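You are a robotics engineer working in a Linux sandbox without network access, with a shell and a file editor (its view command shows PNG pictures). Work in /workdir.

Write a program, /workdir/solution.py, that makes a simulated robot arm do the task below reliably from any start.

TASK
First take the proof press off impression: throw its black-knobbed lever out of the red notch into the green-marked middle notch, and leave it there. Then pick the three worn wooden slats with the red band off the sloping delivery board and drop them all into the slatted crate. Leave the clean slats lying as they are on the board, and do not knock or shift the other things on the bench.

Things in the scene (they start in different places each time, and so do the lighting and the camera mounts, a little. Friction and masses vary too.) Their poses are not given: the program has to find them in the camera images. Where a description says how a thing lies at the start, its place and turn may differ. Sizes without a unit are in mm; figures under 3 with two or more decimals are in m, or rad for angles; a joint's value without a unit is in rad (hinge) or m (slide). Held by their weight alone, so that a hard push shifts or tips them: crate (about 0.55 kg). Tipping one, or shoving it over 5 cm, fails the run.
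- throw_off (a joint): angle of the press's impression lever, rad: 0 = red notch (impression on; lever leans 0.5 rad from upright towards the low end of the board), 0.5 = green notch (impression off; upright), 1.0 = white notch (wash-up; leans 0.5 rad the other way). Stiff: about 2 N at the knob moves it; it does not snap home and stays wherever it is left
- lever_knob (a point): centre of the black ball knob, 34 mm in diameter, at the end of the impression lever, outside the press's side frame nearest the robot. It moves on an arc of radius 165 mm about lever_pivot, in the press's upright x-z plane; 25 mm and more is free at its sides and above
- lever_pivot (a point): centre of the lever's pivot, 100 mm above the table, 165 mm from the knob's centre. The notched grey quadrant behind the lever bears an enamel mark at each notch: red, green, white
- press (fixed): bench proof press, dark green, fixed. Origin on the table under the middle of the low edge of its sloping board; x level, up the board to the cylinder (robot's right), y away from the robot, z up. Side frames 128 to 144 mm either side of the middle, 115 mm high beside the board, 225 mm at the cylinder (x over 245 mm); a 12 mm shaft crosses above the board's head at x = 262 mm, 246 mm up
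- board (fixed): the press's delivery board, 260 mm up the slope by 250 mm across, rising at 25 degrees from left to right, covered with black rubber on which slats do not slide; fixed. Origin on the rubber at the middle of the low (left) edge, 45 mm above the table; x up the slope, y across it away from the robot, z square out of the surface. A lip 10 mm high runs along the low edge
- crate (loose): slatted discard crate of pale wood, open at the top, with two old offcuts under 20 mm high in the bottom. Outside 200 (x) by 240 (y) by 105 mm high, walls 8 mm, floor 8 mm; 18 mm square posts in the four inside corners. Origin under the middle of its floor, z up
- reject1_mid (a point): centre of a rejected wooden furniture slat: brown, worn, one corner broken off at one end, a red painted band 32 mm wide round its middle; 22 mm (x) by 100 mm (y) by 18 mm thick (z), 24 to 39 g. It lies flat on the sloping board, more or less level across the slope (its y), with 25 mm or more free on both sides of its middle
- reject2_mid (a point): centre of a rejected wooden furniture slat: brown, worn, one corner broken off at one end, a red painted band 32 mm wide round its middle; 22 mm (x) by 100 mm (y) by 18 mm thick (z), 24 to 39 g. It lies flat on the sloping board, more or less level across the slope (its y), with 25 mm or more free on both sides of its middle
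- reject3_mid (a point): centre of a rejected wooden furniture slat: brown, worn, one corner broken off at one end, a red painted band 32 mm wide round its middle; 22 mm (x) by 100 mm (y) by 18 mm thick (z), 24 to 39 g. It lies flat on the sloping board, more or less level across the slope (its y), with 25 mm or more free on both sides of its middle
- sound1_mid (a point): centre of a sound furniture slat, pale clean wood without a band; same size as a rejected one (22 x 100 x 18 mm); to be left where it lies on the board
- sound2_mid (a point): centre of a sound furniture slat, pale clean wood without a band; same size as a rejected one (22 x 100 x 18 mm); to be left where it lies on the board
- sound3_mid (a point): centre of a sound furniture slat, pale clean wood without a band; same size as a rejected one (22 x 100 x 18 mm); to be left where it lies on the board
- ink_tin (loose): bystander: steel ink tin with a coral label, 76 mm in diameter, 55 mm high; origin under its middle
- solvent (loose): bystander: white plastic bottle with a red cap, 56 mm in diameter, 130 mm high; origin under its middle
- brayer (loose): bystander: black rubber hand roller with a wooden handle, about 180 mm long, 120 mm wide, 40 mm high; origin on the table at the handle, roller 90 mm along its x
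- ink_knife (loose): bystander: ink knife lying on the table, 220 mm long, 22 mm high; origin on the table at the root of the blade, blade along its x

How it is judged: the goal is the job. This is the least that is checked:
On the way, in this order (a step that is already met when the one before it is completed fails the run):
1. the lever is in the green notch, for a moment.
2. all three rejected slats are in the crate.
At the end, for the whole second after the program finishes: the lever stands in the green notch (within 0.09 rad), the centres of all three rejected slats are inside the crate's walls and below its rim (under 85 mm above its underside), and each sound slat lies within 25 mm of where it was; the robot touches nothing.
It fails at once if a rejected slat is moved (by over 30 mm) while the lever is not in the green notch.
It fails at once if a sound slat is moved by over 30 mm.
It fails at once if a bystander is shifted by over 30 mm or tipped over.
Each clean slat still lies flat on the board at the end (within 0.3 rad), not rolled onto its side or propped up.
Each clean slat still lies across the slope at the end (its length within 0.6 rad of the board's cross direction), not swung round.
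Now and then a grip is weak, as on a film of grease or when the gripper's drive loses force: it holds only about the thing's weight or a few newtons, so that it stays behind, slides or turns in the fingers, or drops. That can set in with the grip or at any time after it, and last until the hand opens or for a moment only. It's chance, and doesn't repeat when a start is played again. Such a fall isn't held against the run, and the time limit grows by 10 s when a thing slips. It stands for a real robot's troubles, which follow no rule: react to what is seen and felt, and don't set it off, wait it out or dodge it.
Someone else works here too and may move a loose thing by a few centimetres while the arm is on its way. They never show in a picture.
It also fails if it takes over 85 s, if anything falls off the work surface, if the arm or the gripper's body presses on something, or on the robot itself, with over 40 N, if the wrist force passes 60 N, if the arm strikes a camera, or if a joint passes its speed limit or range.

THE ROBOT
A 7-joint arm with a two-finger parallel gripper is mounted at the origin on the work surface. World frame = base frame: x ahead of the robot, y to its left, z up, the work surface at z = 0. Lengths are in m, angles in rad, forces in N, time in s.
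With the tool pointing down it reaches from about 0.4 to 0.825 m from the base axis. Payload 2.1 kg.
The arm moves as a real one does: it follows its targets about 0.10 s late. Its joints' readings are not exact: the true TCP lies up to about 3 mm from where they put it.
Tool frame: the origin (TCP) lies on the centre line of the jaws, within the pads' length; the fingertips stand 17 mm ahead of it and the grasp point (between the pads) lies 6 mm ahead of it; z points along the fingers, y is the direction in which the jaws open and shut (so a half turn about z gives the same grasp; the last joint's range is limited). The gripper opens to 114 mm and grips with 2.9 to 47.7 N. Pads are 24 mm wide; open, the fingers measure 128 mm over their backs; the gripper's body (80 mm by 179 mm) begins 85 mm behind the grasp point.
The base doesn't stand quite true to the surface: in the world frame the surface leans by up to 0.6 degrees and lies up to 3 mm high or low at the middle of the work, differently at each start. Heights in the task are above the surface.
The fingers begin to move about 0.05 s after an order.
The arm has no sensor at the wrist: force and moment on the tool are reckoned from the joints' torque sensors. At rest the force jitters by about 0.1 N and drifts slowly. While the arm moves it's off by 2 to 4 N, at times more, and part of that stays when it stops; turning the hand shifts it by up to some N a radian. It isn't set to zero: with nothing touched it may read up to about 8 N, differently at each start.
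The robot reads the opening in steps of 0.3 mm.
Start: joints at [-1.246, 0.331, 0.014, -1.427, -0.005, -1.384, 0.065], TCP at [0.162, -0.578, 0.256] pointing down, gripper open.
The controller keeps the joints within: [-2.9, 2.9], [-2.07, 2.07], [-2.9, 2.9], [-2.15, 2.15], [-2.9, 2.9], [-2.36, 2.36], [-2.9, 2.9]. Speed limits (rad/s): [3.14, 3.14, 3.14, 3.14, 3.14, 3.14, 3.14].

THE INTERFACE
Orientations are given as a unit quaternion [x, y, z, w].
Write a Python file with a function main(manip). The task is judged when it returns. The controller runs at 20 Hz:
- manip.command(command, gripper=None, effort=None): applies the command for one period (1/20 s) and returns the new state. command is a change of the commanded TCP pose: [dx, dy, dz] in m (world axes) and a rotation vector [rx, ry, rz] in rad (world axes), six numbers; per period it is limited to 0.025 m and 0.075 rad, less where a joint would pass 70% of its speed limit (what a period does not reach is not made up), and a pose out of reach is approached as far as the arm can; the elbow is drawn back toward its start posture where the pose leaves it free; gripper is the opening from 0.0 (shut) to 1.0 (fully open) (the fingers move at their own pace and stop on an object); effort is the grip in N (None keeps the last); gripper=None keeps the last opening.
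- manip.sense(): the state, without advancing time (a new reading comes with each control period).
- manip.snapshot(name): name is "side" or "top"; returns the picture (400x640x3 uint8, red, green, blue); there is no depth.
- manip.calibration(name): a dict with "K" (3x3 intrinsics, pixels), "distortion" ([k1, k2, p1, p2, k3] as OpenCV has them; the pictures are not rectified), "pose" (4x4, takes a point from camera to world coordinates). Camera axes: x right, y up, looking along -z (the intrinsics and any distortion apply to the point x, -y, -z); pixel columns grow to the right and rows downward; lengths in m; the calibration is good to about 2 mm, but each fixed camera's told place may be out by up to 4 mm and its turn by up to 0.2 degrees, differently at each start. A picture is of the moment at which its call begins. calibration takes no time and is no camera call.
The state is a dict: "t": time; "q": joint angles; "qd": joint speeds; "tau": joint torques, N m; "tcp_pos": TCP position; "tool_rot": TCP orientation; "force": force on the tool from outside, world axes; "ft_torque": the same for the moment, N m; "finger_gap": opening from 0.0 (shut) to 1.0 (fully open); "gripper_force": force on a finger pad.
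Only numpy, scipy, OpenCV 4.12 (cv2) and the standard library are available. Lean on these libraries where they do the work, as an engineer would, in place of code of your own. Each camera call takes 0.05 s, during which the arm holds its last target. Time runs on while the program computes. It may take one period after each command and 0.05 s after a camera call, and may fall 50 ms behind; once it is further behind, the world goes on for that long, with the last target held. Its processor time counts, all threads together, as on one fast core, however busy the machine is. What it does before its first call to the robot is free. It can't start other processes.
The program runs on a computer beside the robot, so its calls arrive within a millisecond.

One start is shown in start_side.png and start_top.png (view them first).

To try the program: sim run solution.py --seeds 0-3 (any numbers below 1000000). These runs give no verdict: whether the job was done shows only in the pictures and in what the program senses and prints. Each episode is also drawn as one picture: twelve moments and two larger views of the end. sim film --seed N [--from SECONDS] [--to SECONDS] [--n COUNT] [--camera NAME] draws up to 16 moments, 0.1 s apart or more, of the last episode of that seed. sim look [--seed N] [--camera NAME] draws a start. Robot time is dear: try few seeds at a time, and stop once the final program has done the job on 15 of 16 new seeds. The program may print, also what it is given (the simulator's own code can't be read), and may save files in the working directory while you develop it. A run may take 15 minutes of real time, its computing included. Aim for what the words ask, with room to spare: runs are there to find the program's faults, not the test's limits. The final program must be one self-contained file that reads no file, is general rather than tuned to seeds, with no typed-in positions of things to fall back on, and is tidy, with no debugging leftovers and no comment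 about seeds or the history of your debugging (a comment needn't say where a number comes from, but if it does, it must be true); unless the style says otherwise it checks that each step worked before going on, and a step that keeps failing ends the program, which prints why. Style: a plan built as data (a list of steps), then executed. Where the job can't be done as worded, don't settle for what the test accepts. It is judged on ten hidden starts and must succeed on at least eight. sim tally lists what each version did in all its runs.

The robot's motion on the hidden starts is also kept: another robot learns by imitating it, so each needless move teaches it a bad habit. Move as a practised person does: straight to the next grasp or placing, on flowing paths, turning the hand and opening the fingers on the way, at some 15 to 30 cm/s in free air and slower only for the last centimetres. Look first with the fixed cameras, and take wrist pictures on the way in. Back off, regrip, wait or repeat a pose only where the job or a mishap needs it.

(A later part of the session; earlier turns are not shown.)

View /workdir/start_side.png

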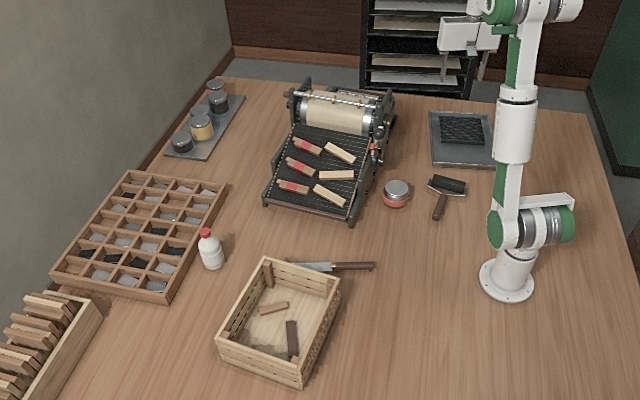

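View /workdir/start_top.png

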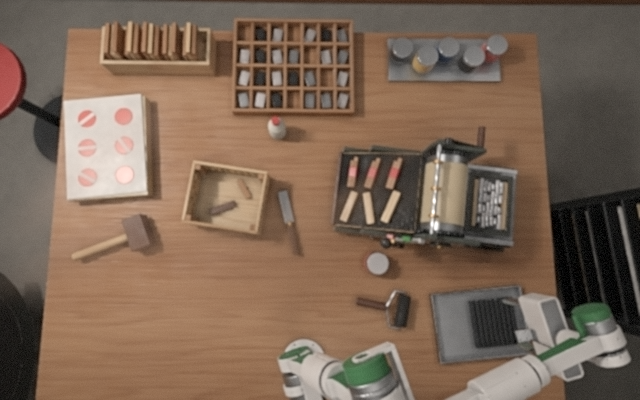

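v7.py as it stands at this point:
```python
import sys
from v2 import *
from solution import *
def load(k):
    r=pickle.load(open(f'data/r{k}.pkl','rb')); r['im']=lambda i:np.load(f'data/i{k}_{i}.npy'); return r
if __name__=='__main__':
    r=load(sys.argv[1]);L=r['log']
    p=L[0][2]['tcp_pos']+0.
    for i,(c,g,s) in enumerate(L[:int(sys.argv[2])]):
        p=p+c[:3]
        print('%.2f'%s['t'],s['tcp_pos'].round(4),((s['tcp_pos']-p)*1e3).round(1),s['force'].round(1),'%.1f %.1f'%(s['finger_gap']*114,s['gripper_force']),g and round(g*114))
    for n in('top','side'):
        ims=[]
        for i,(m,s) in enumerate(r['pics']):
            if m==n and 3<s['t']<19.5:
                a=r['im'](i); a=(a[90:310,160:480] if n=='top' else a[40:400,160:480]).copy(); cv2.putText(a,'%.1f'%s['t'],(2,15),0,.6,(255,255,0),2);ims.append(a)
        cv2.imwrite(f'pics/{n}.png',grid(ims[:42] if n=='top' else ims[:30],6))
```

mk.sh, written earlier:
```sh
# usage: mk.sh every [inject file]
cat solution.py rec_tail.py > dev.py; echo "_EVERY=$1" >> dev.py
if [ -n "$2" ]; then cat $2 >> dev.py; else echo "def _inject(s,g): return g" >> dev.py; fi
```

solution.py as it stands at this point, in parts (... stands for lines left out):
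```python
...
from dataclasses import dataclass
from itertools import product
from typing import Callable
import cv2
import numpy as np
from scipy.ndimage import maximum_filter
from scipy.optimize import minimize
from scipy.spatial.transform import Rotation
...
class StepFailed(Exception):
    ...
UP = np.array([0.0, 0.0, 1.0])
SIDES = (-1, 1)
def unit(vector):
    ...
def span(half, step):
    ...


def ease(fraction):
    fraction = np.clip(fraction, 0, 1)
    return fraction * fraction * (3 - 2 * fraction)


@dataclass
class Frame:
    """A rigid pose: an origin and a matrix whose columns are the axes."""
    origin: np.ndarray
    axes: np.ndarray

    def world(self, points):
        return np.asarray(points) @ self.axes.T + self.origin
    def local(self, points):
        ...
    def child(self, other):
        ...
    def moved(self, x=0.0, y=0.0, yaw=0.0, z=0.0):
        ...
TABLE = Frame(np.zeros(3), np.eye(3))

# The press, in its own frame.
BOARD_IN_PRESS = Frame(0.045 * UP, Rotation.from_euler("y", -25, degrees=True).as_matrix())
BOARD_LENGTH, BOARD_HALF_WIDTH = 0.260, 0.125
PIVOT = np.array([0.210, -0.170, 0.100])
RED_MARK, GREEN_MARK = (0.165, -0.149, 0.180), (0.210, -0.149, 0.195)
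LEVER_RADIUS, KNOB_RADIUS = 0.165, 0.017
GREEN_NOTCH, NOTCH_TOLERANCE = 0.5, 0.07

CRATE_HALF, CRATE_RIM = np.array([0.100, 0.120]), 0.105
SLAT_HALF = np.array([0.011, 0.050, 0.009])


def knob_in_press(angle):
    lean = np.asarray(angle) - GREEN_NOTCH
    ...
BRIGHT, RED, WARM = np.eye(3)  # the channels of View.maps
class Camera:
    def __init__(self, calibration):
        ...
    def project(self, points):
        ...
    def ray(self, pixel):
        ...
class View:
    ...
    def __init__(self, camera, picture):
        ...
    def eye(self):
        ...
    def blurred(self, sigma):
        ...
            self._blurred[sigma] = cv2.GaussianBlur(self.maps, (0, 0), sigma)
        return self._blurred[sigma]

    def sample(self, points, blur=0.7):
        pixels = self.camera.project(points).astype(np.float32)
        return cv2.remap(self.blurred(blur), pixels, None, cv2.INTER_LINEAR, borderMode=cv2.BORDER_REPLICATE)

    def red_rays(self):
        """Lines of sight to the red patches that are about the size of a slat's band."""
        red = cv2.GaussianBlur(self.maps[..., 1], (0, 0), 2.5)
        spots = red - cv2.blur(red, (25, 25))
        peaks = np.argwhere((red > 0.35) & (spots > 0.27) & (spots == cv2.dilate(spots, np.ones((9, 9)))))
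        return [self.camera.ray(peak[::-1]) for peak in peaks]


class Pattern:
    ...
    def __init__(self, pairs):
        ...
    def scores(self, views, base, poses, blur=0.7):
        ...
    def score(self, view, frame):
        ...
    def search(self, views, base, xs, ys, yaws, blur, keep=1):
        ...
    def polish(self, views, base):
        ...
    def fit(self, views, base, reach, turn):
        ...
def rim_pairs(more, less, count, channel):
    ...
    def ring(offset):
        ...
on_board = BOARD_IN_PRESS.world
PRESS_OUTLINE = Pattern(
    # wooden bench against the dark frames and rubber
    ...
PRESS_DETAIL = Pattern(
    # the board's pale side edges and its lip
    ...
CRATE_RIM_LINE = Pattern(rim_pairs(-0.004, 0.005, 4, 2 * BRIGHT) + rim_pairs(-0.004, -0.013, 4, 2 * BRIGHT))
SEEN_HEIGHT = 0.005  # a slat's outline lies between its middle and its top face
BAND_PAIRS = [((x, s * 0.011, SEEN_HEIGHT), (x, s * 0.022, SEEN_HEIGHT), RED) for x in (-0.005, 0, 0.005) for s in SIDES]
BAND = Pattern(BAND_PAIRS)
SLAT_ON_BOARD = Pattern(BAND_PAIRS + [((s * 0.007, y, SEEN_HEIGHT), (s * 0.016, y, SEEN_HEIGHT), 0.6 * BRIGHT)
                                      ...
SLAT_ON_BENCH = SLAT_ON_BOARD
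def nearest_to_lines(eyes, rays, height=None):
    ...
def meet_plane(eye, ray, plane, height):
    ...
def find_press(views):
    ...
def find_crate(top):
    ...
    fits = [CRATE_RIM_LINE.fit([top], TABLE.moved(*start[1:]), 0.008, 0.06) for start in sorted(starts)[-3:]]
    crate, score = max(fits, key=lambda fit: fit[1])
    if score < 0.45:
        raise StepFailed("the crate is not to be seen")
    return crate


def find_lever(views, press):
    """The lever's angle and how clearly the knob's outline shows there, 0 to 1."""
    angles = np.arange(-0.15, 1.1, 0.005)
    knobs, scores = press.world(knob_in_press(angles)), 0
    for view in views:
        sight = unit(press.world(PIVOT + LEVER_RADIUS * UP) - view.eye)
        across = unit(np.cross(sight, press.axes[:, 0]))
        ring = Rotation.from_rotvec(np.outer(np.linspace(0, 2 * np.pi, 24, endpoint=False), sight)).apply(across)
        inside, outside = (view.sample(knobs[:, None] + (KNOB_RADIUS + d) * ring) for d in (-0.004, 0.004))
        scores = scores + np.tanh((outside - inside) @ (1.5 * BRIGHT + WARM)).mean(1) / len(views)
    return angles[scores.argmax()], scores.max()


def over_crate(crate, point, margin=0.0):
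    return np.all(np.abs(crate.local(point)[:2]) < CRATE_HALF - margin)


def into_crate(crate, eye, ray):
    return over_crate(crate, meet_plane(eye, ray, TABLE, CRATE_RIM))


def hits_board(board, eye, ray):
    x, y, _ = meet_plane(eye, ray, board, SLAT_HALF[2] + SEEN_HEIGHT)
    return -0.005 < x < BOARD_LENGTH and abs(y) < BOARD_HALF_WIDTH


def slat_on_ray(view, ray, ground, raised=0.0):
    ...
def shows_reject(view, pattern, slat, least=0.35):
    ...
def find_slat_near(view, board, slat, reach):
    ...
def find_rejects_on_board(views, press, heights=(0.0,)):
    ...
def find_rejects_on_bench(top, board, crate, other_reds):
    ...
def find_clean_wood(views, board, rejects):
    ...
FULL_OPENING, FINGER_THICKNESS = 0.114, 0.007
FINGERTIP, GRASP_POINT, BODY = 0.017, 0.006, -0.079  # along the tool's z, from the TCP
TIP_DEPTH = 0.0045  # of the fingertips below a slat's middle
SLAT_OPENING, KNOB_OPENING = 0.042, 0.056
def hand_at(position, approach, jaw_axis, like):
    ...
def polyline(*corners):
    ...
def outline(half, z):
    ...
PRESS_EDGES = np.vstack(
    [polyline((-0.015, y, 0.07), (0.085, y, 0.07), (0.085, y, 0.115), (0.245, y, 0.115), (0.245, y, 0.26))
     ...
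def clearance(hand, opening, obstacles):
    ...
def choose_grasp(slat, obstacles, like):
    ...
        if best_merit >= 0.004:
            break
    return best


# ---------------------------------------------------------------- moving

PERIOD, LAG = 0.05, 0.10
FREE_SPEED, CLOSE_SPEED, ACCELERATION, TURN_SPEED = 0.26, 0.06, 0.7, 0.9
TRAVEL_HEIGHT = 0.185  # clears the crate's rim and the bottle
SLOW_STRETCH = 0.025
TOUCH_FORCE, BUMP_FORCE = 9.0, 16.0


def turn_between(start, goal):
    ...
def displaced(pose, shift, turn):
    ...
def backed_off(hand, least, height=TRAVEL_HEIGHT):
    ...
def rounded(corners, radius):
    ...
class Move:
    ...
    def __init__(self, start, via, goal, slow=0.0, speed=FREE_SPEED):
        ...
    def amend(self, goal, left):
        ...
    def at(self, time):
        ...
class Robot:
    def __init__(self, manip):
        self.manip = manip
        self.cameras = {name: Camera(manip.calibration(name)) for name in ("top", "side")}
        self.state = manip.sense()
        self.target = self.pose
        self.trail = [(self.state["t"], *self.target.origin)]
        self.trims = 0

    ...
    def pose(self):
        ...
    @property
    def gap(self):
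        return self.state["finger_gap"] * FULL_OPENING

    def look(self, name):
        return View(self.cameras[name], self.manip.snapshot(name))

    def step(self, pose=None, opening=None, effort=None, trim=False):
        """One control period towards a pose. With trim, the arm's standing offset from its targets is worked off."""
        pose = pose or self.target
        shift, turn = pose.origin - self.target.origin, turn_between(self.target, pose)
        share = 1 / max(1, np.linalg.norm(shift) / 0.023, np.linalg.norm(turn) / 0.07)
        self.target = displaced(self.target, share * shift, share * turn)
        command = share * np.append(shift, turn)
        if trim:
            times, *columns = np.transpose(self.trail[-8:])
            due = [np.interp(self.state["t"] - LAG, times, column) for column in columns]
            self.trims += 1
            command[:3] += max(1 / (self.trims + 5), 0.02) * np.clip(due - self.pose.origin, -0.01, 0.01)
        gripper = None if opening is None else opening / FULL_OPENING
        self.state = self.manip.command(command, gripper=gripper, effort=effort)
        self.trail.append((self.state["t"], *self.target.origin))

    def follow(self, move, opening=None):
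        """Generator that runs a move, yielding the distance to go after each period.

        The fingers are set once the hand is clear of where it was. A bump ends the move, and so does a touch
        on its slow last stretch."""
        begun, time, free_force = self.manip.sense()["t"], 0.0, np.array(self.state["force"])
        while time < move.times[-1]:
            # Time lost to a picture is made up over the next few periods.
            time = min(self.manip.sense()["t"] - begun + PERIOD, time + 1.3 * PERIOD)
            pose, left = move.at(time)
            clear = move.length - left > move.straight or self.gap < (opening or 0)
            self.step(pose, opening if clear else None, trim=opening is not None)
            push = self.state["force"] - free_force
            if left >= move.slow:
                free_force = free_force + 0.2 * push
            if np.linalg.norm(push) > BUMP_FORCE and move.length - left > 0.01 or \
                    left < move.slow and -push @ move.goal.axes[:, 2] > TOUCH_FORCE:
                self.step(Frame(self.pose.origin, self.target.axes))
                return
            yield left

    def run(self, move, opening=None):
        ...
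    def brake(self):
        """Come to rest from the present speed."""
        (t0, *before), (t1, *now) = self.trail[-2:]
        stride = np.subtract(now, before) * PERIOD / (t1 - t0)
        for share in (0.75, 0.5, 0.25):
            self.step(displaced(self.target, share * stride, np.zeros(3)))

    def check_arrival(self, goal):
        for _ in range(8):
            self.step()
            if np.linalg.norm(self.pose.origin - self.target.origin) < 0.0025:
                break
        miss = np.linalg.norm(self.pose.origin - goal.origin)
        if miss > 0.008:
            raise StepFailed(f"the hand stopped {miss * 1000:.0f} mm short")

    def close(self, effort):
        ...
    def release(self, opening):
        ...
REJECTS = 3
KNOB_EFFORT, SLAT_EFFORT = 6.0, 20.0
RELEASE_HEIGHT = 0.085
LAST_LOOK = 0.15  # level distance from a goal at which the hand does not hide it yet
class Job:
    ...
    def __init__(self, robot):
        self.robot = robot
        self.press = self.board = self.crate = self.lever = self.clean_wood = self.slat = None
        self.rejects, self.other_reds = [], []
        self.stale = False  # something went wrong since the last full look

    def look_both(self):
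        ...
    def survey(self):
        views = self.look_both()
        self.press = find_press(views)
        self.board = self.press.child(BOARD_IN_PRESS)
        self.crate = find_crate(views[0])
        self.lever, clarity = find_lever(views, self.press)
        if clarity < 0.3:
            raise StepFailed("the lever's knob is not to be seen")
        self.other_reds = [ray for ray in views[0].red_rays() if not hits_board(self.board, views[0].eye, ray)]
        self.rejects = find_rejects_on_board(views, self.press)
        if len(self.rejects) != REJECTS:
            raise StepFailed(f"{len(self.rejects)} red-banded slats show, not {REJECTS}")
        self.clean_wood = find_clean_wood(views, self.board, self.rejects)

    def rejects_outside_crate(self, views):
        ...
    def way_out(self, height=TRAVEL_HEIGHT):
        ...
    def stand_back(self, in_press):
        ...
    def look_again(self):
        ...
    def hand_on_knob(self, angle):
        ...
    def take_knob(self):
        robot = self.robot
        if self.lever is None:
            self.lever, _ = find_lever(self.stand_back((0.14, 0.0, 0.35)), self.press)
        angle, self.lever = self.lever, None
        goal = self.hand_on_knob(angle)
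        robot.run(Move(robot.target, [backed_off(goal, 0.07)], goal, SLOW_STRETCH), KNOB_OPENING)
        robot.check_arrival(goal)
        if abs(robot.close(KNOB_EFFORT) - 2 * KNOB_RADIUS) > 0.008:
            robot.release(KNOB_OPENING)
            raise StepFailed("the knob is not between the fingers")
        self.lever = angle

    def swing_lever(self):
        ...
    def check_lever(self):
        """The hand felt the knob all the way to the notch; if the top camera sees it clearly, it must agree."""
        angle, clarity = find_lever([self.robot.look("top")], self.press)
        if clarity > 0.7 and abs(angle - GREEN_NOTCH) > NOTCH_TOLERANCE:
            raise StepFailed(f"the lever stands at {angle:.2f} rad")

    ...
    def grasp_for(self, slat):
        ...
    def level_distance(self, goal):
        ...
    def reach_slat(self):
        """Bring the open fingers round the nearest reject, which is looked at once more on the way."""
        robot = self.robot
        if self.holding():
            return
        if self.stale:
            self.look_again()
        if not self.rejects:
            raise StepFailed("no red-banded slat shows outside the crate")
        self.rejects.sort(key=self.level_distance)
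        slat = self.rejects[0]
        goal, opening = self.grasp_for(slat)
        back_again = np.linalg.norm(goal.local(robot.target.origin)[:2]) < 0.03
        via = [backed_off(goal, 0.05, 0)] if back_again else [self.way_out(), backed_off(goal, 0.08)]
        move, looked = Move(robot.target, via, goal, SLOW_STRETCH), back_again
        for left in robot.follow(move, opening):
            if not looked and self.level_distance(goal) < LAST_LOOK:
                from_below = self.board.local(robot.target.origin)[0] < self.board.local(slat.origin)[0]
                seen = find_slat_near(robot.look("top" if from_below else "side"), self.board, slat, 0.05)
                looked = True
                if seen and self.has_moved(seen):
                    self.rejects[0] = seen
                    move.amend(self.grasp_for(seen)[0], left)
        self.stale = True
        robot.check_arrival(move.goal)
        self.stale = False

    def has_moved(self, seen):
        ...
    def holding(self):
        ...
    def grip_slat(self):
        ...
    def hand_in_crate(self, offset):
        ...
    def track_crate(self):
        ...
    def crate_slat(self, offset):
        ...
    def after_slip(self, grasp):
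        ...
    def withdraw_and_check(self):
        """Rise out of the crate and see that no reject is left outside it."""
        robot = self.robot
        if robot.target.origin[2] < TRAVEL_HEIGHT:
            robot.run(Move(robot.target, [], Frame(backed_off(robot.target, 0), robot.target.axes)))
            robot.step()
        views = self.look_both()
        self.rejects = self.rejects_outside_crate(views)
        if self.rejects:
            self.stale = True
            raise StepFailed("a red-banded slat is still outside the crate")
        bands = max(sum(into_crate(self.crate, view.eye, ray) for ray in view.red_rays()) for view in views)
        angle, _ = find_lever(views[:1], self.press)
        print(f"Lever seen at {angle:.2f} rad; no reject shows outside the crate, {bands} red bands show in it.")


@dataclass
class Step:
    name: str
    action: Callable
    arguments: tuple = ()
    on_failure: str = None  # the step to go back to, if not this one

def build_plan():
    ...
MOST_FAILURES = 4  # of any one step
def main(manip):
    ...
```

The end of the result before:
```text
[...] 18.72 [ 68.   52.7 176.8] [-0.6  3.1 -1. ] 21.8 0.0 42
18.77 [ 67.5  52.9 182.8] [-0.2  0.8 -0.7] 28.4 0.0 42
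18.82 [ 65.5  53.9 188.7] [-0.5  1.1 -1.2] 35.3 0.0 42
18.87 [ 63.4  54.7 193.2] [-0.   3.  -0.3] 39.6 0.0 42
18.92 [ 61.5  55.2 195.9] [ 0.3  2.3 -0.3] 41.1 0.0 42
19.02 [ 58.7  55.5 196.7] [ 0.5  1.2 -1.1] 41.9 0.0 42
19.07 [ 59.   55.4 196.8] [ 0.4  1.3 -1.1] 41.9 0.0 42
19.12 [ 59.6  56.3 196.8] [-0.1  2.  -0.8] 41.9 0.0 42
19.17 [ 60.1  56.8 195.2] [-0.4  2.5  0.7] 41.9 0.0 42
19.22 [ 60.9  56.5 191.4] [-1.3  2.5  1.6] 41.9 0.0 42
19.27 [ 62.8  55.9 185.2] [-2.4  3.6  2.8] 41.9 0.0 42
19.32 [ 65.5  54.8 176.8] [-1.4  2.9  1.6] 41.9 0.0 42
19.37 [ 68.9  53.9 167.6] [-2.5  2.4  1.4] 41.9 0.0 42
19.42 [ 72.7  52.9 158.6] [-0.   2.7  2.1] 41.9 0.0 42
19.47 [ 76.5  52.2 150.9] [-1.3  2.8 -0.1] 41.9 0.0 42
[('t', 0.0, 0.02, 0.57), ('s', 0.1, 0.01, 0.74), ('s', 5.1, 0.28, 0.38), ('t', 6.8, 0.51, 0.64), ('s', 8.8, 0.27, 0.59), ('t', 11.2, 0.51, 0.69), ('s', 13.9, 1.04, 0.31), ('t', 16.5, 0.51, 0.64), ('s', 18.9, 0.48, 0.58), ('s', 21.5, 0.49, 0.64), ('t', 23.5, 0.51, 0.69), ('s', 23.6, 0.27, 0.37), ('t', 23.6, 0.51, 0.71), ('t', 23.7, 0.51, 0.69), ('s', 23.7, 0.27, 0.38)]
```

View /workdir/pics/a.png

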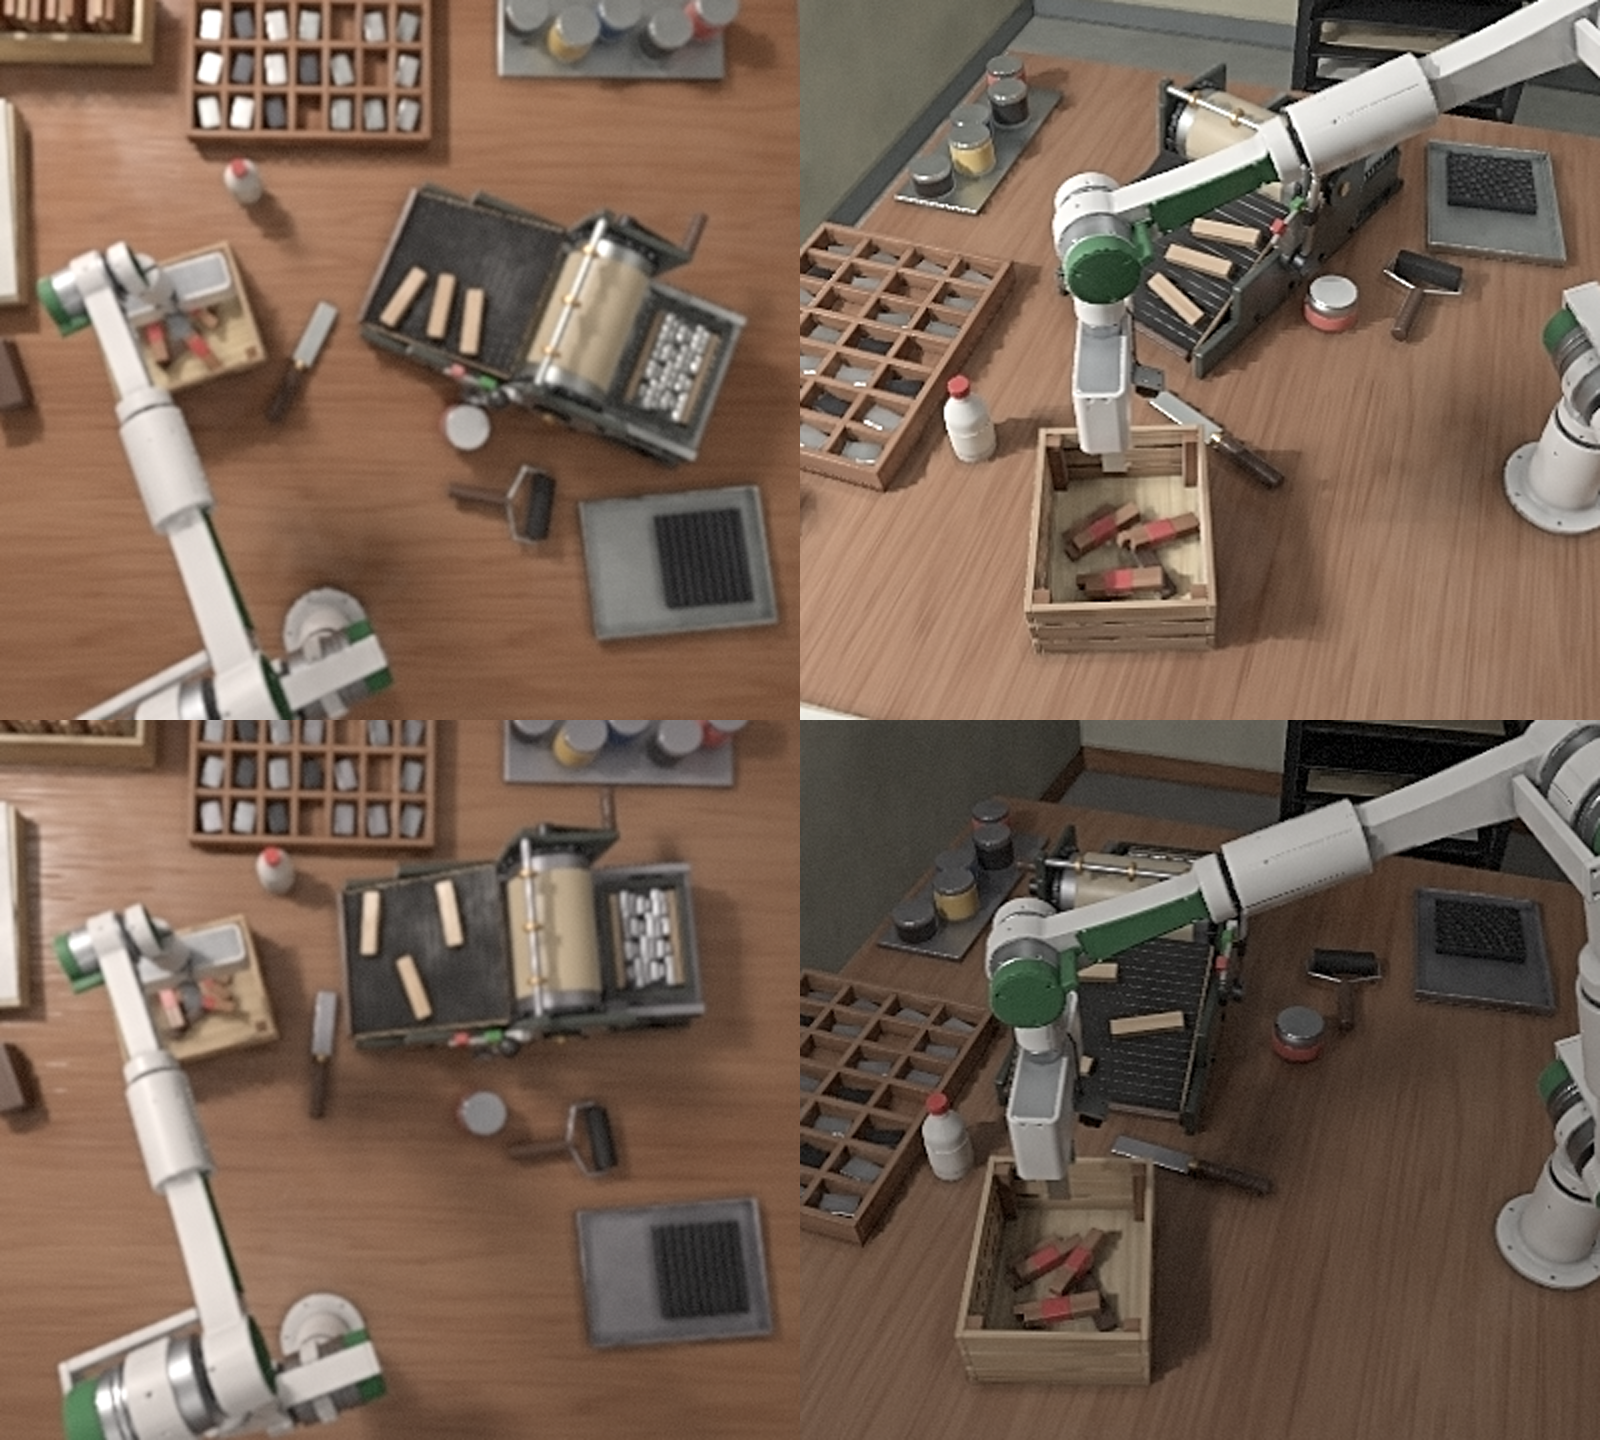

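```bash
cd /workdir; cat > v13.py <<'E'
from v7 import *
for k in ('3628502','3762768','3932710','3969886','3538192'):
    L=load(k)['log'];t=np.array([x[2]['t'] for x in L]);m=np.array([x[2]['tcp_pos'] for x in L]);c=m[0]+np.cumsum([x[0][:3] for x in L],0)
    for lag in(.07,.08,.09,.1,.11):
        e=m-np.column_stack([np.interp(t-lag,t,a) for a in c.T]);print(k,lag,(e.std(0)*1e3).round(1),(np.median(e,0)*1e3).round(1),(e[:50].mean(0)*1e3).round(1),(e[10:50].mean(0)*1e3).round(1))
    print((m[0]-[.162,-.578,.256])*-1e3)
E
python3 v13.py
cat > v14.py <<'E'
from v7 import *
import glob
angles=np.arange(-.15,1.1,.005)
def prof(view,press):
    knobs=press.world(knob_in_press(angles))
    sight = unit(press.world(PIVOT + LEVER_RADIUS * UP) - view.eye)
    across = unit(np.cross(sight, press.axes[:, 0]))
    ring = Rotation.from_rotvec(np.outer(np.linspace(0, 2 * np.pi, 24, endpoint=False), sight)).apply(across)
    S=[view.sample(knobs[:,None]+r*ring) for r in(.004,.009,.013,.021)]
    return np.tanh((S[3]-S[2])@(1.5*BRIGHT+WARM)).mean(1),np.concatenate(S[:3],1)
for f in sorted(glob.glob('data/r*.pkl')):
    r=load(f[6:-4])
    V=[View(Camera(r['cal'][n]),r['im'](i)) for i,n in enumerate(('top','side'))]
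    pr=find_press(V);a0=find_lever(V,pr)[0];o0,T0=prof(V[0],pr);T=T0[np.abs(angles-a0).argmin()]
    out=[]
    for i,(n,s) in enumerate(r['pics']):
        if n=='top' and s['t']>6 and len(out)<7:
            o,P=prof(View(V[0].camera,r['im'](i)),pr)
            d=P-T; d[...,0]-=0.7*d[...,0].mean(1,keepdims=True)
            sc=o-1.0*np.abs(d).sum(-1).mean(1); j=sc.argmax()
            out.append('%.1f: %.2f %.2f/%.2f'%(s['t'],angles[j],sc[j],sc[np.abs(angles-angles[j])>.1].max()))
    print(f[6:-4],' | '.join(out))
E
python3 v14.py
```

```text
3628502 0.07 [2.1 3.9 2.9] [-3.8 -3.   2.4] [-4.6 -4.5  2.6] [-4.5 -4.6  3. ]
3628502 0.08 [1.6 2.8 2. ] [-3.5 -2.8  2.5] [-3.6 -2.8  2.7] [-3.4 -2.9  3. ]
3628502 0.09 [1.3 2.2 1.3] [-3.3 -2.5  2.4] [-2.6 -1.2  2.7] [-2.4 -1.1  3. ]
3628502 0.1 [1.5 2.6 1.1] [-3.5 -2.4  2.2] [-1.6  0.5  2.7] [-1.3  0.7  3. ]
3628502 0.11 [2.  3.8 1.4] [-3.7 -2.4  2.2] [-0.6  2.1  2.8] [-0.2  2.5  3. ]
[-3.638  -3.0223  2.6235]
3762768 0.07 [1.8 4.1 3.3] [-3.3 -1.   3. ] [-5.1 -3.6  2.8] [-5.3 -3.7  3.2]
3762768 0.08 [1.5 3.  2.4] [-3.2 -1.   3.1] [-3.9 -2.   2.9] [-4.  -2.   3.3]
3762768 0.09 [1.5 2.2 1.6] [-3.2 -0.7  3.1] [-2.7 -0.4  3. ] [-2.8 -0.2  3.4]
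3762768 0.1 [1.6 2.3 1. ] [-3.1 -0.6  2.8] [-1.5  1.2  3.1] [-1.5  1.5  3.4]
3762768 0.11 [1.9 3.1 1.2] [-3.1 -0.6  2.8] [-0.3  2.8  3.2] [-0.2  3.3  3.5]
[-3.4329 -0.9647  3.2432]
3932710 0.07 [2.1 4.  3.3] [-1.9 -2.1  4.8] [-4.1 -4.8  4. ] [-4.5 -5.1  4.6]
3932710 0.08 [1.7 2.9 2.4] [-1.8 -2.1  4.8] [-3.  -3.1  4.1] [-3.3 -3.3  4.7]
3932710 0.09 [1.6 2.2 1.5] [-1.6 -1.7  4.9] [-2.  -1.4  4.2] [-2.2 -1.4  4.7]
3932710 0.1 [1.7 2.3 1. ] [-1.5 -1.8  4.8] [-1.   0.3  4.2] [-1.1  0.4  4.8]
3932710 0.11 [2.  3.3 1.3] [-1.6 -1.5  4.7] [0.1 2.1 4.3] [0.1 2.3 4.9]
[-1.8232 -2.3449  5.1184]
3969886 0.07 [1.9 5.  3.2] [-2.2 -1.   1. ] [-3.6 -3.2  1.8] [-3.9 -3.2  2.1]
3969886 0.08 [1.7 3.5 2.4] [-2.  -0.9  1. ] [-2.7 -1.7  1.9] [-2.9 -1.7  2. ]
3969886 0.09 [1.6 2.3 1.6] [-1.8 -0.3  0.8] [-1.7 -0.3  1.9] [-1.9 -0.1  2. ]
3969886 0.1 [1.7 2.1 1.2] [-1.6 -0.2  0.6] [-0.8  1.2  1.9] [-0.9  1.4  2. ]
3969886 0.11 [1.9 3.1 1.3] [-1.6 -0.1  0.7] [0.1 2.7 1.9] [0.1 3.  2. ]
[-2.3457 -0.8433  0.725 ]
3538192 0.07 [1.8 4.5 3.2] [-3.2 -2.7  4.8] [-4.2 -4.9  4.3] [-4.3 -5.2  5.1]
3538192 0.08 [1.5 3.2 2.3] [-2.8 -2.6  4.8] [-3.3 -3.3  4.4] [-3.3 -3.5  5.1]
3538192 0.09 [1.4 2.2 1.5] [-2.6 -2.1  4.8] [-2.3 -1.7  4.4] [-2.4 -1.8  5. ]
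3538192 0.1 [1.5 2.1 1. ] [-2.5 -2.1  4.7] [-1.4 -0.1  4.4] [-1.4 -0.1  5. ]
3538192 0.11 [1.7 3.  1.3] [-2.5 -2.2  4.7] [-0.5  1.4  4.5] [-0.4  1.6  5.1]
[-2.8681 -2.6219  5.0982]
3431302 6.2: 0.82 -0.85/-0.89 | 6.6: 1.01 -0.87/-0.91 | 7.0: 0.84 -0.56/-0.70 | 7.4: 0.54 0.51/-0.82 | 7.8: 0.54 0.16/-0.47 | 8.2: 0.54 0.15/-0.74 | 8.6: 0.54 0.16/-0.74
3538192 6.5: 0.51 0.49/-0.34 | 11.2: 0.51 0.37/-0.37 | 16.6: 0.51 0.48/-0.35 | 21.4: 0.51 0.46/-0.35 | 21.5: 0.51 0.44/-0.38 | 21.5: 0.51 0.45/-0.38
3615746 6.1: 0.39 -0.91/-0.96 | 6.5: 0.25 -0.34/-0.69 | 6.9: 0.52 0.46/-0.33 | 7.3: 0.52 0.44/-0.35 | 7.7: 0.52 0.46/-0.35 | 8.1: 0.52 0.45/-0.35 | 8.5: 0.52 0.46/-0.34
3628502 7.4: 0.53 -0.15/-0.80 | 12.8: 0.52 -0.17/-0.72 | 19.1: 0.53 -0.16/-0.66 | 24.3: 0.52 -0.17/-0.81 | 24.4: 0.52 -0.17/-0.82 | 24.4: 0.52 -0.16/-0.80
3762768 6.8: 0.51 0.09/-0.87 | 11.2: 0.51 0.24/-0.82 | 16.5: 0.51 0.21/-0.75 | 23.5: 0.51 0.24/-0.84 | 23.6: 0.51 0.24/-0.83 | 23.7: 0.51 0.25/-0.83
3932710 7.0: 0.54 0.11/-0.45 | 11.1: 0.54 0.15/-0.52 | 16.5: 0.54 0.20/-0.39 | 21.3: 0.54 0.16/-0.49 | 21.4: 0.54 0.17/-0.47 | 21.5: 0.53 0.16/-0.47
3969886 7.1: 0.51 0.47/-0.32 | 12.5: 0.51 0.54/-0.30 | 19.4: 0.51 0.48/-0.31 | 24.9: 0.51 0.52/-0.35 | 25.0: 0.51 0.53/-0.34 | 25.0: 0.51 0.52/-0.34
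```

```bash
cd /workdir; python3 - <<'E'
exec(open('/dev/stdin').read()) if 0 else None
s=open('solution.py').read()
def rep(a,b):
    global s
    assert s.count(a)>=1,a
    s=s.replace(a,b)
def between(a,b,new):
    global s
    i=s.index(a);j=s.index(b,i);s=s[:i]+new+s[j:]
between('def find_lever','def hits_board','''def sample_knob_arc(view, press):
    """For each of LEVER_ANGLES: how well a dark ball's outline shows there, and the picture inside that outline."""
    knobs = press.world(knob_in_press(LEVER_ANGLES))[:, None]
    sight = unit(press.world(knob_in_press(GREEN_NOTCH)) - view.eye)
    across = unit(np.cross(sight, press.axes[:, 0]))
    ring = Rotation.from_rotvec(np.outer(np.linspace(0, 2 * np.pi, 24, endpoint=False), sight)).apply(across)
    *inside, outside = (view.sample(knobs + (KNOB_RADIUS + d) * ring) for d in (-0.013, -0.008, -0.004, 0.004))
    return np.tanh((outside - inside[-1]) @ (1.5 * BRIGHT + WARM)).mean(1), np.hstack(inside)


def find_knob_at_red(views, press):
    """The lever's angle at the start, and what its knob looks like from above."""
    outlines, insides = zip(*(sample_knob_arc(view, press) for view in views))
    scores = np.where(np.abs(LEVER_ANGLES) <= 0.15, np.mean(outlines, 0), -1)
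    if scores.max() < 0.25:
        raise StepFailed("the lever's knob is not to be seen at the red notch")
    return LEVER_ANGLES[scores.argmax()], insides[0][scores.argmax()]


def find_lever(top, press, knob_look):
    """The lever's angle, or None if the knob does not stand out."""
    outlines, insides = sample_knob_arc(top, press)
    unlike = insides - knob_look
    unlike[..., 0] -= 0.7 * unlike[..., 0].mean(1, keepdims=True)  # the arm's shadow may be on it
    scores = outlines - np.abs(unlike).sum(-1).mean(1)
    angle = LEVER_ANGLES[scores.argmax()]
    return angle if scores.max() - scores[np.abs(LEVER_ANGLES - angle) > 0.1].max() > 0.4 else None


''')
rep("GREEN_NOTCH, NOTCH_TOLERANCE = 0.5, 0.07","GREEN_NOTCH, NOTCH_TOLERANCE = 0.5, 0.07\nLEVER_ANGLES = np.arange(-0.15, 1.1, 0.005)")
between("        self.lever, clarity = find_lever(views","        self.other_reds = [ray","        self.lever, self.knob_look = find_knob_at_red(views, self.press)\n")
rep("self.lever = self.clean_wood = self.slat = None","self.lever = self.knob_look = self.clean_wood = None")
rep('''            self.lever, _ = find_lever(self.stand_back((0.14, 0.0, 0.35)), self.press)
''','''            self.lever = find_lever(self.stand_back((0.08, 0.06, 0.33))[0], self.press, self.knob_look)
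            if self.lever is None:
                raise StepFailed("the lever's knob is not to be seen")
''')
rep('''        angle, clarity = find_lever([self.robot.look("top")], self.press)
        if clarity > 0.7 and''','''        angle = find_lever(self.robot.look("top"), self.press, self.knob_look)
        if angle is not None and''')
rep("backed_off(goal, 0.07)","backed_off(goal, 0.08)")
between('        bands = max(sum','@dataclass\nclass Step','''        bands = max(sum(into_crate(self.crate, view.eye, ray) for ray in view.red_rays(0.7)) for view in views)
        angle = find_lever(views[0], self.press, self.knob_look)
        lever = "not seen" if angle is None else f"seen at {angle:.2f} rad"
        print(f"Lever {lever}; no reject shows outside the crate, {bands} red bands show in it.")


''')
rep("def red_rays(self):","def red_rays(self, contrast=0.27):");rep("(spots > 0.27)","(spots > contrast)")
rep("PERIOD, LAG = 0.05, 0.10","PERIOD = 0.05\nSTART_TCP = np.array([0.162, -0.578, 0.256])  # the controller's first target; the arm starts a few mm off it")
between("        self.target = self.pose\n","    @property\n    def pose",'''        self.target = Frame(START_TCP, self.pose.axes)
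        self.stride = np.zeros(3)

''')
between("    def step(self, pose","    def follow(",'''    def step(self, pose=None, opening=None, effort=None):
        """One control period towards a pose."""
        pose = pose or self.target
        shift, turn = pose.origin - self.target.origin, turn_between(self.target, pose)
        share = 1 / max(1, np.linalg.norm(shift) / 0.023, np.linalg.norm(turn) / 0.07)
        self.stride, self.target = share * shift, displaced(self.target, share * shift, share * turn)
        gripper = None if opening is None else opening / FULL_OPENING
        self.state = self.manip.command(share * np.append(shift, turn), gripper=gripper, effort=effort)

''')
rep(", trim=opening is not None","")
between("        (t0, *before)","        for share in (0.75","        stride = self.stride\n")
between("        for _ in range(8):","        miss = ","        self.step()\n        self.step()\n")
open('solution.py','w').write(s)
E
cat > inj.py <<'E'
_DROPS=[0.08,None,0.2,None,0.035,None]
_cs=Job.crate_slat
_S=dict(n=0,d=None,k=0)
def _cs2(self,o):
    _S.update(d=_DROPS[_S['n']] if _S['n']<len(_DROPS) else None,p=self.robot.target.origin.copy(),k=0); _S['n']+=1
    try: return _cs(self,o)
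    finally: _S['d']=None
Job.crate_slat=_cs2
def _inject(s,g):
    if _S['d'] and np.linalg.norm((s.m.sense()['tcp_pos']-_S['p'])[:2])>_S['d']:
        _S['k']+=1
        return 0.028/0.114 if _S['k']<=3 else 0.0 if g is None else g
    return g
_la=Job.look_again
def _la2(self):
    _la(self); print('look_again %.1f'%self.robot.state['t'],[(self.press.local(s.origin).round(3).tolist(), round(self.board.local(s.origin)[2],3).item()) for s in self.rejects])
Job.look_again=_la2
_cg=choose_grasp
def choose_grasp(slat,ob,like):
    h,o=_cg(slat,ob,like); c=clearance(h,o,ob)
    if c<.006 or o!=SLAT_OPENING or abs(slat.local(h.origin)[:2]).max()>.002: print('grasp',slat.local(h.origin).round(3),o,'clear %.0f'%(c*1e3))
    return h,o
E
sh mk.sh 0 inj.py; sim run dev.py --seeds 15-17
```

```text
seed 15: stopped at 9.47 s: the program stopped with an error, or used up its computing time (9.47 s, 0.17 s of it while the program computed)
  peaks (forces smoothed over 0.04 s; joint_speed as a share of its limit): {'wrist_N': 7.52, 'joint_speed': 0.35}
  printed:
    Traceback (most recent call last):
      File "/workdir/dev.py", line 923, in main
        try:_m2(m)
            ~~~^^^
      File "/workdir/dev.py", line 876, in main
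        try: _main(r)
             ~~~~~^^^
      File "/workdir/dev.py", line 850, in main
        step.action(job, *step.arguments)
        ~~~~~~~~~~~^^^^^^^^^^^^^^^^^^^^^^
      File "/workdir/dev.py", line 931, in _cs2
        try: return _cs(self,o)
                    ~~~^^^^^^^^
      File "/workdir/dev.py", line 775, in crate_slat
        return self.after_slip(grasp)
               ~~~~~~~~~~~~~~~^^^^^^^
      File "/workdir/dev.py", line 789, in after_slip
        if over_crate(self.crate, robot.pose.origin, margin=0.075):
           ^^^^^^^^^^
    NameError: name 'over_crate' is not defined
    lever0 -0.06 slats [[0.179, 0.064], [0.122, 0.058], [0.051, -0.051]]
    rec 3549520 t 9.4667
    arrive [[0, 0, 0], [1, -1, -1], [1, -1, 0]]
seed 16: stopped at 7.88 s: the program stopped with an error, or used up its computing time (7.88 s, 0.18 s of it while the program computed)
  peaks (forces smoothed over 0.04 s; joint_speed as a share of its limit): {'wrist_N': 8.57, 'joint_speed': 0.48}
  printed:
    Traceback (most recent call last):
      File "/workdir/dev.py", line 923, in main
        try:_m2(m)
            ~~~^^^
      File "/workdir/dev.py", line 876, in main
        try: _main(r)
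             ~~~~~^^^
      File "/workdir/dev.py", line 850, in main
        step.action(job, *step.arguments)
        ~~~~~~~~~~~^^^^^^^^^^^^^^^^^^^^^^
      File "/workdir/dev.py", line 931, in _cs2
        try: return _cs(self,o)
                    ~~~^^^^^^^^
      File "/workdir/dev.py", line 775, in crate_slat
        return self.after_slip(grasp)
               ~~~~~~~~~~~~~~~^^^^^^^
      File "/workdir/dev.py", line 789, in after_slip
        if over_crate(self.crate, robot.pose.origin, margin=0.075):
           ^^^^^^^^^^
    NameError: name 'over_crate' is not defined
    lever0 0.05 slats [[0.044, 0.057], [0.113, 0.064], [0.186, -0.051]]
    rec 3655081 t 7.8833
    arrive [[-1, 2, 0], [0, 0, 1], [0, 0, -1]]
seed 17: stopped at 8.74 s: the program stopped with an error, or used up its computing time (8.74 s, 0.14 s of it while the program computed)
  peaks (forces smoothed over 0.04 s; joint_speed as a share of its limit): {'wrist_N': 10.28, 'joint_speed': 0.5}
  printed:
    Traceback (most recent call last):
      File "/workdir/dev.py", line 923, in main
        try:_m2(m)
            ~~~^^^
      File "/workdir/dev.py", line 876, in main
        try: _main(r)
             ~~~~~^^^
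      File "/workdir/dev.py", line 850, in main
        step.action(job, *step.arguments)
        ~~~~~~~~~~~^^^^^^^^^^^^^^^^^^^^^^
      File "/workdir/dev.py", line 931, in _cs2
        try: return _cs(self,o)
                    ~~~^^^^^^^^
      File "/workdir/dev.py", line 775, in crate_slat
        return self.after_slip(grasp)
               ~~~~~~~~~~~~~~~^^^^^^^
      File "/workdir/dev.py", line 789, in after_slip
        if over_crate(self.crate, robot.pose.origin, margin=0.075):
           ^^^^^^^^^^
    NameError: name 'over_crate' is not defined
    lever0 -0.05 slats [[0.179, 0.054], [0.115, 0.058], [0.053, -0.052]]
    rec 3872444 t 8.7417
    arrive [[0, 0, 0], [1, 0, -1], [0, -1, 0]]
seed 15 drawn, picture: /workdir/pics/film_25_15.png
seed 16 drawn, picture: /workdir/pics/film_25_16.png
seed 17 drawn, picture: /workdir/pics/film_25_17.png
3 run
```

```bash
cd /workdir; python3 - <<'E'
s=open('solution.py').read()
s=s.replace("def hits_board",'''def over_crate(crate, point, margin=0.0):
    return np.all(np.abs(crate.local(point)[:2]) < CRATE_HALF - margin)


def into_crate(crate, eye, ray):
    return over_crate(crate, meet_plane(eye, ray, TABLE, CRATE_RIM))


def hits_board''',1)
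open('solution.py','w').write(s)
E
cat > lint.py <<'E'
import ast,builtins,sys
t=ast.parse(open('solution.py').read())
d=set(dir(builtins));u=[]
for n in ast.walk(t):
    if isinstance(n,(ast.FunctionDef,ast.ClassDef)):d.add(n.name)
    elif isinstance(n,ast.arg):d.add(n.arg)
    elif isinstance(n,ast.alias):d.add(n.asname or n.name)
    elif isinstance(n,ast.ExceptHandler):d.add(n.name)
    elif isinstance(n,ast.Name):(d.add if isinstance(n.ctx,ast.Store) else u.append)(n.id)
    if isinstance(n,ast.Attribute):u.append('.'+n.attr)
print('undefined',{x for x in u if x[0]!='.'}-d,'unused',d-set(dir(builtins))-{x.lstrip('.') for x in u})
E
python3 lint.py; sh mk.sh 0 inj.py; sim run dev.py --seeds 15-17
```

```text
undefined set() unused {'__init__', '_', 'main'}
seed 15: stopped at 15.47 s: joint 5 passed its speed limit (15.47 s, 0.22 s of it while the program computed)
  peaks (forces smoothed over 0.04 s; joint_speed as a share of its limit): {'wrist_N': 21.77, 'joint_speed': 1.11}
  printed:
    lever0 -0.06 slats [[0.179, 0.064], [0.122, 0.058], [0.051, -0.051]]
    look_again 10.9 [([0.158, 0.065, 0.129], 0.009), ([0.106, 0.058, 0.104], 0.009), ([0.007, -0.032, 0.058], 0.009)]
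    'crate slat 1' failed at 11.1 s: the slat fell out of the fingers.
    grasp [ 0.008 -0.     0.019] 0.042 clear 8
    arrive [[0, 0, 0], [1, -1, -1], [1, -1, 0], [0, 0, 0]]
seed 16: ran (29.3 s, 0.15 s of it while the program computed)
  peaks (forces smoothed over 0.04 s; joint_speed as a share of its limit): {'wrist_N': 8.59, 'joint_speed': 0.48}; upsets: ['crate was moved 20 mm at 13.9 s']
  printed:
    lever0 0.05 slats [[0.044, 0.057], [0.113, 0.064], [0.186, -0.051]]
    look_again 9.7 [([0.036, 0.057, 0.072], 0.009), ([0.099, 0.064, 0.101], 0.009), ([-0.113, -0.186, 0.007], 0.014)]
    'crate slat 1' failed at 9.8 s: the slat fell out of the fingers.
    crate shift 18 mm at 14.3 
    grasp [ 0.    -0.03   0.012] 0.042 clear 16
    slat unseen at 16.6
    Lever seen at 0.54 rad; no reject shows outside the crate, 3 red bands show in it.
    clean wood: max dist 3.0 mm
    Job done.
    rec 3655081 t 28.0
    arrive [[-1, 2, 0], [0, 0, 1], [0, 0, -1], [0, 0, -1], [0, 0, 0], [0, 0, 0]]
seed 17: ran (30.41 s, 0.21 s of it while the program computed)
  peaks (forces smoothed over 0.04 s; joint_speed as a share of its limit): {'wrist_N': 10.28, 'joint_speed': 0.5}
  printed:
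    lever0 -0.05 slats [[0.179, 0.054], [0.115, 0.058], [0.053, -0.052]]
    look_again 11.1 [([0.158, 0.054, 0.129], 0.009), ([0.1, 0.058, 0.102], 0.009), ([-0.144, -0.035, 0.007], 0.026)]
    'crate slat 1' failed at 11.2 s: the slat fell out of the fingers.
    grasp [0.003 0.    0.016] 0.042 clear 15
    slat unseen at 17.9
    Lever seen at 0.48 rad; no reject shows outside the crate, 3 red bands show in it.
    clean wood: max dist 3.0 mm
    Job done.
    rec 3872444 t 29.1083
    arrive [[0, 0, 0], [1, 0, -1], [0, -1, 0], [0, -1, 0], [1, -1, 0], [0, -1, 0]]
seed 15 drawn, picture: /workdir/pics/film_28_15.png
seed 16 drawn, picture: /workdir/pics/film_28_16.png
seed 17 drawn, picture: /workdir/pics/film_28_17.png
3 run
```

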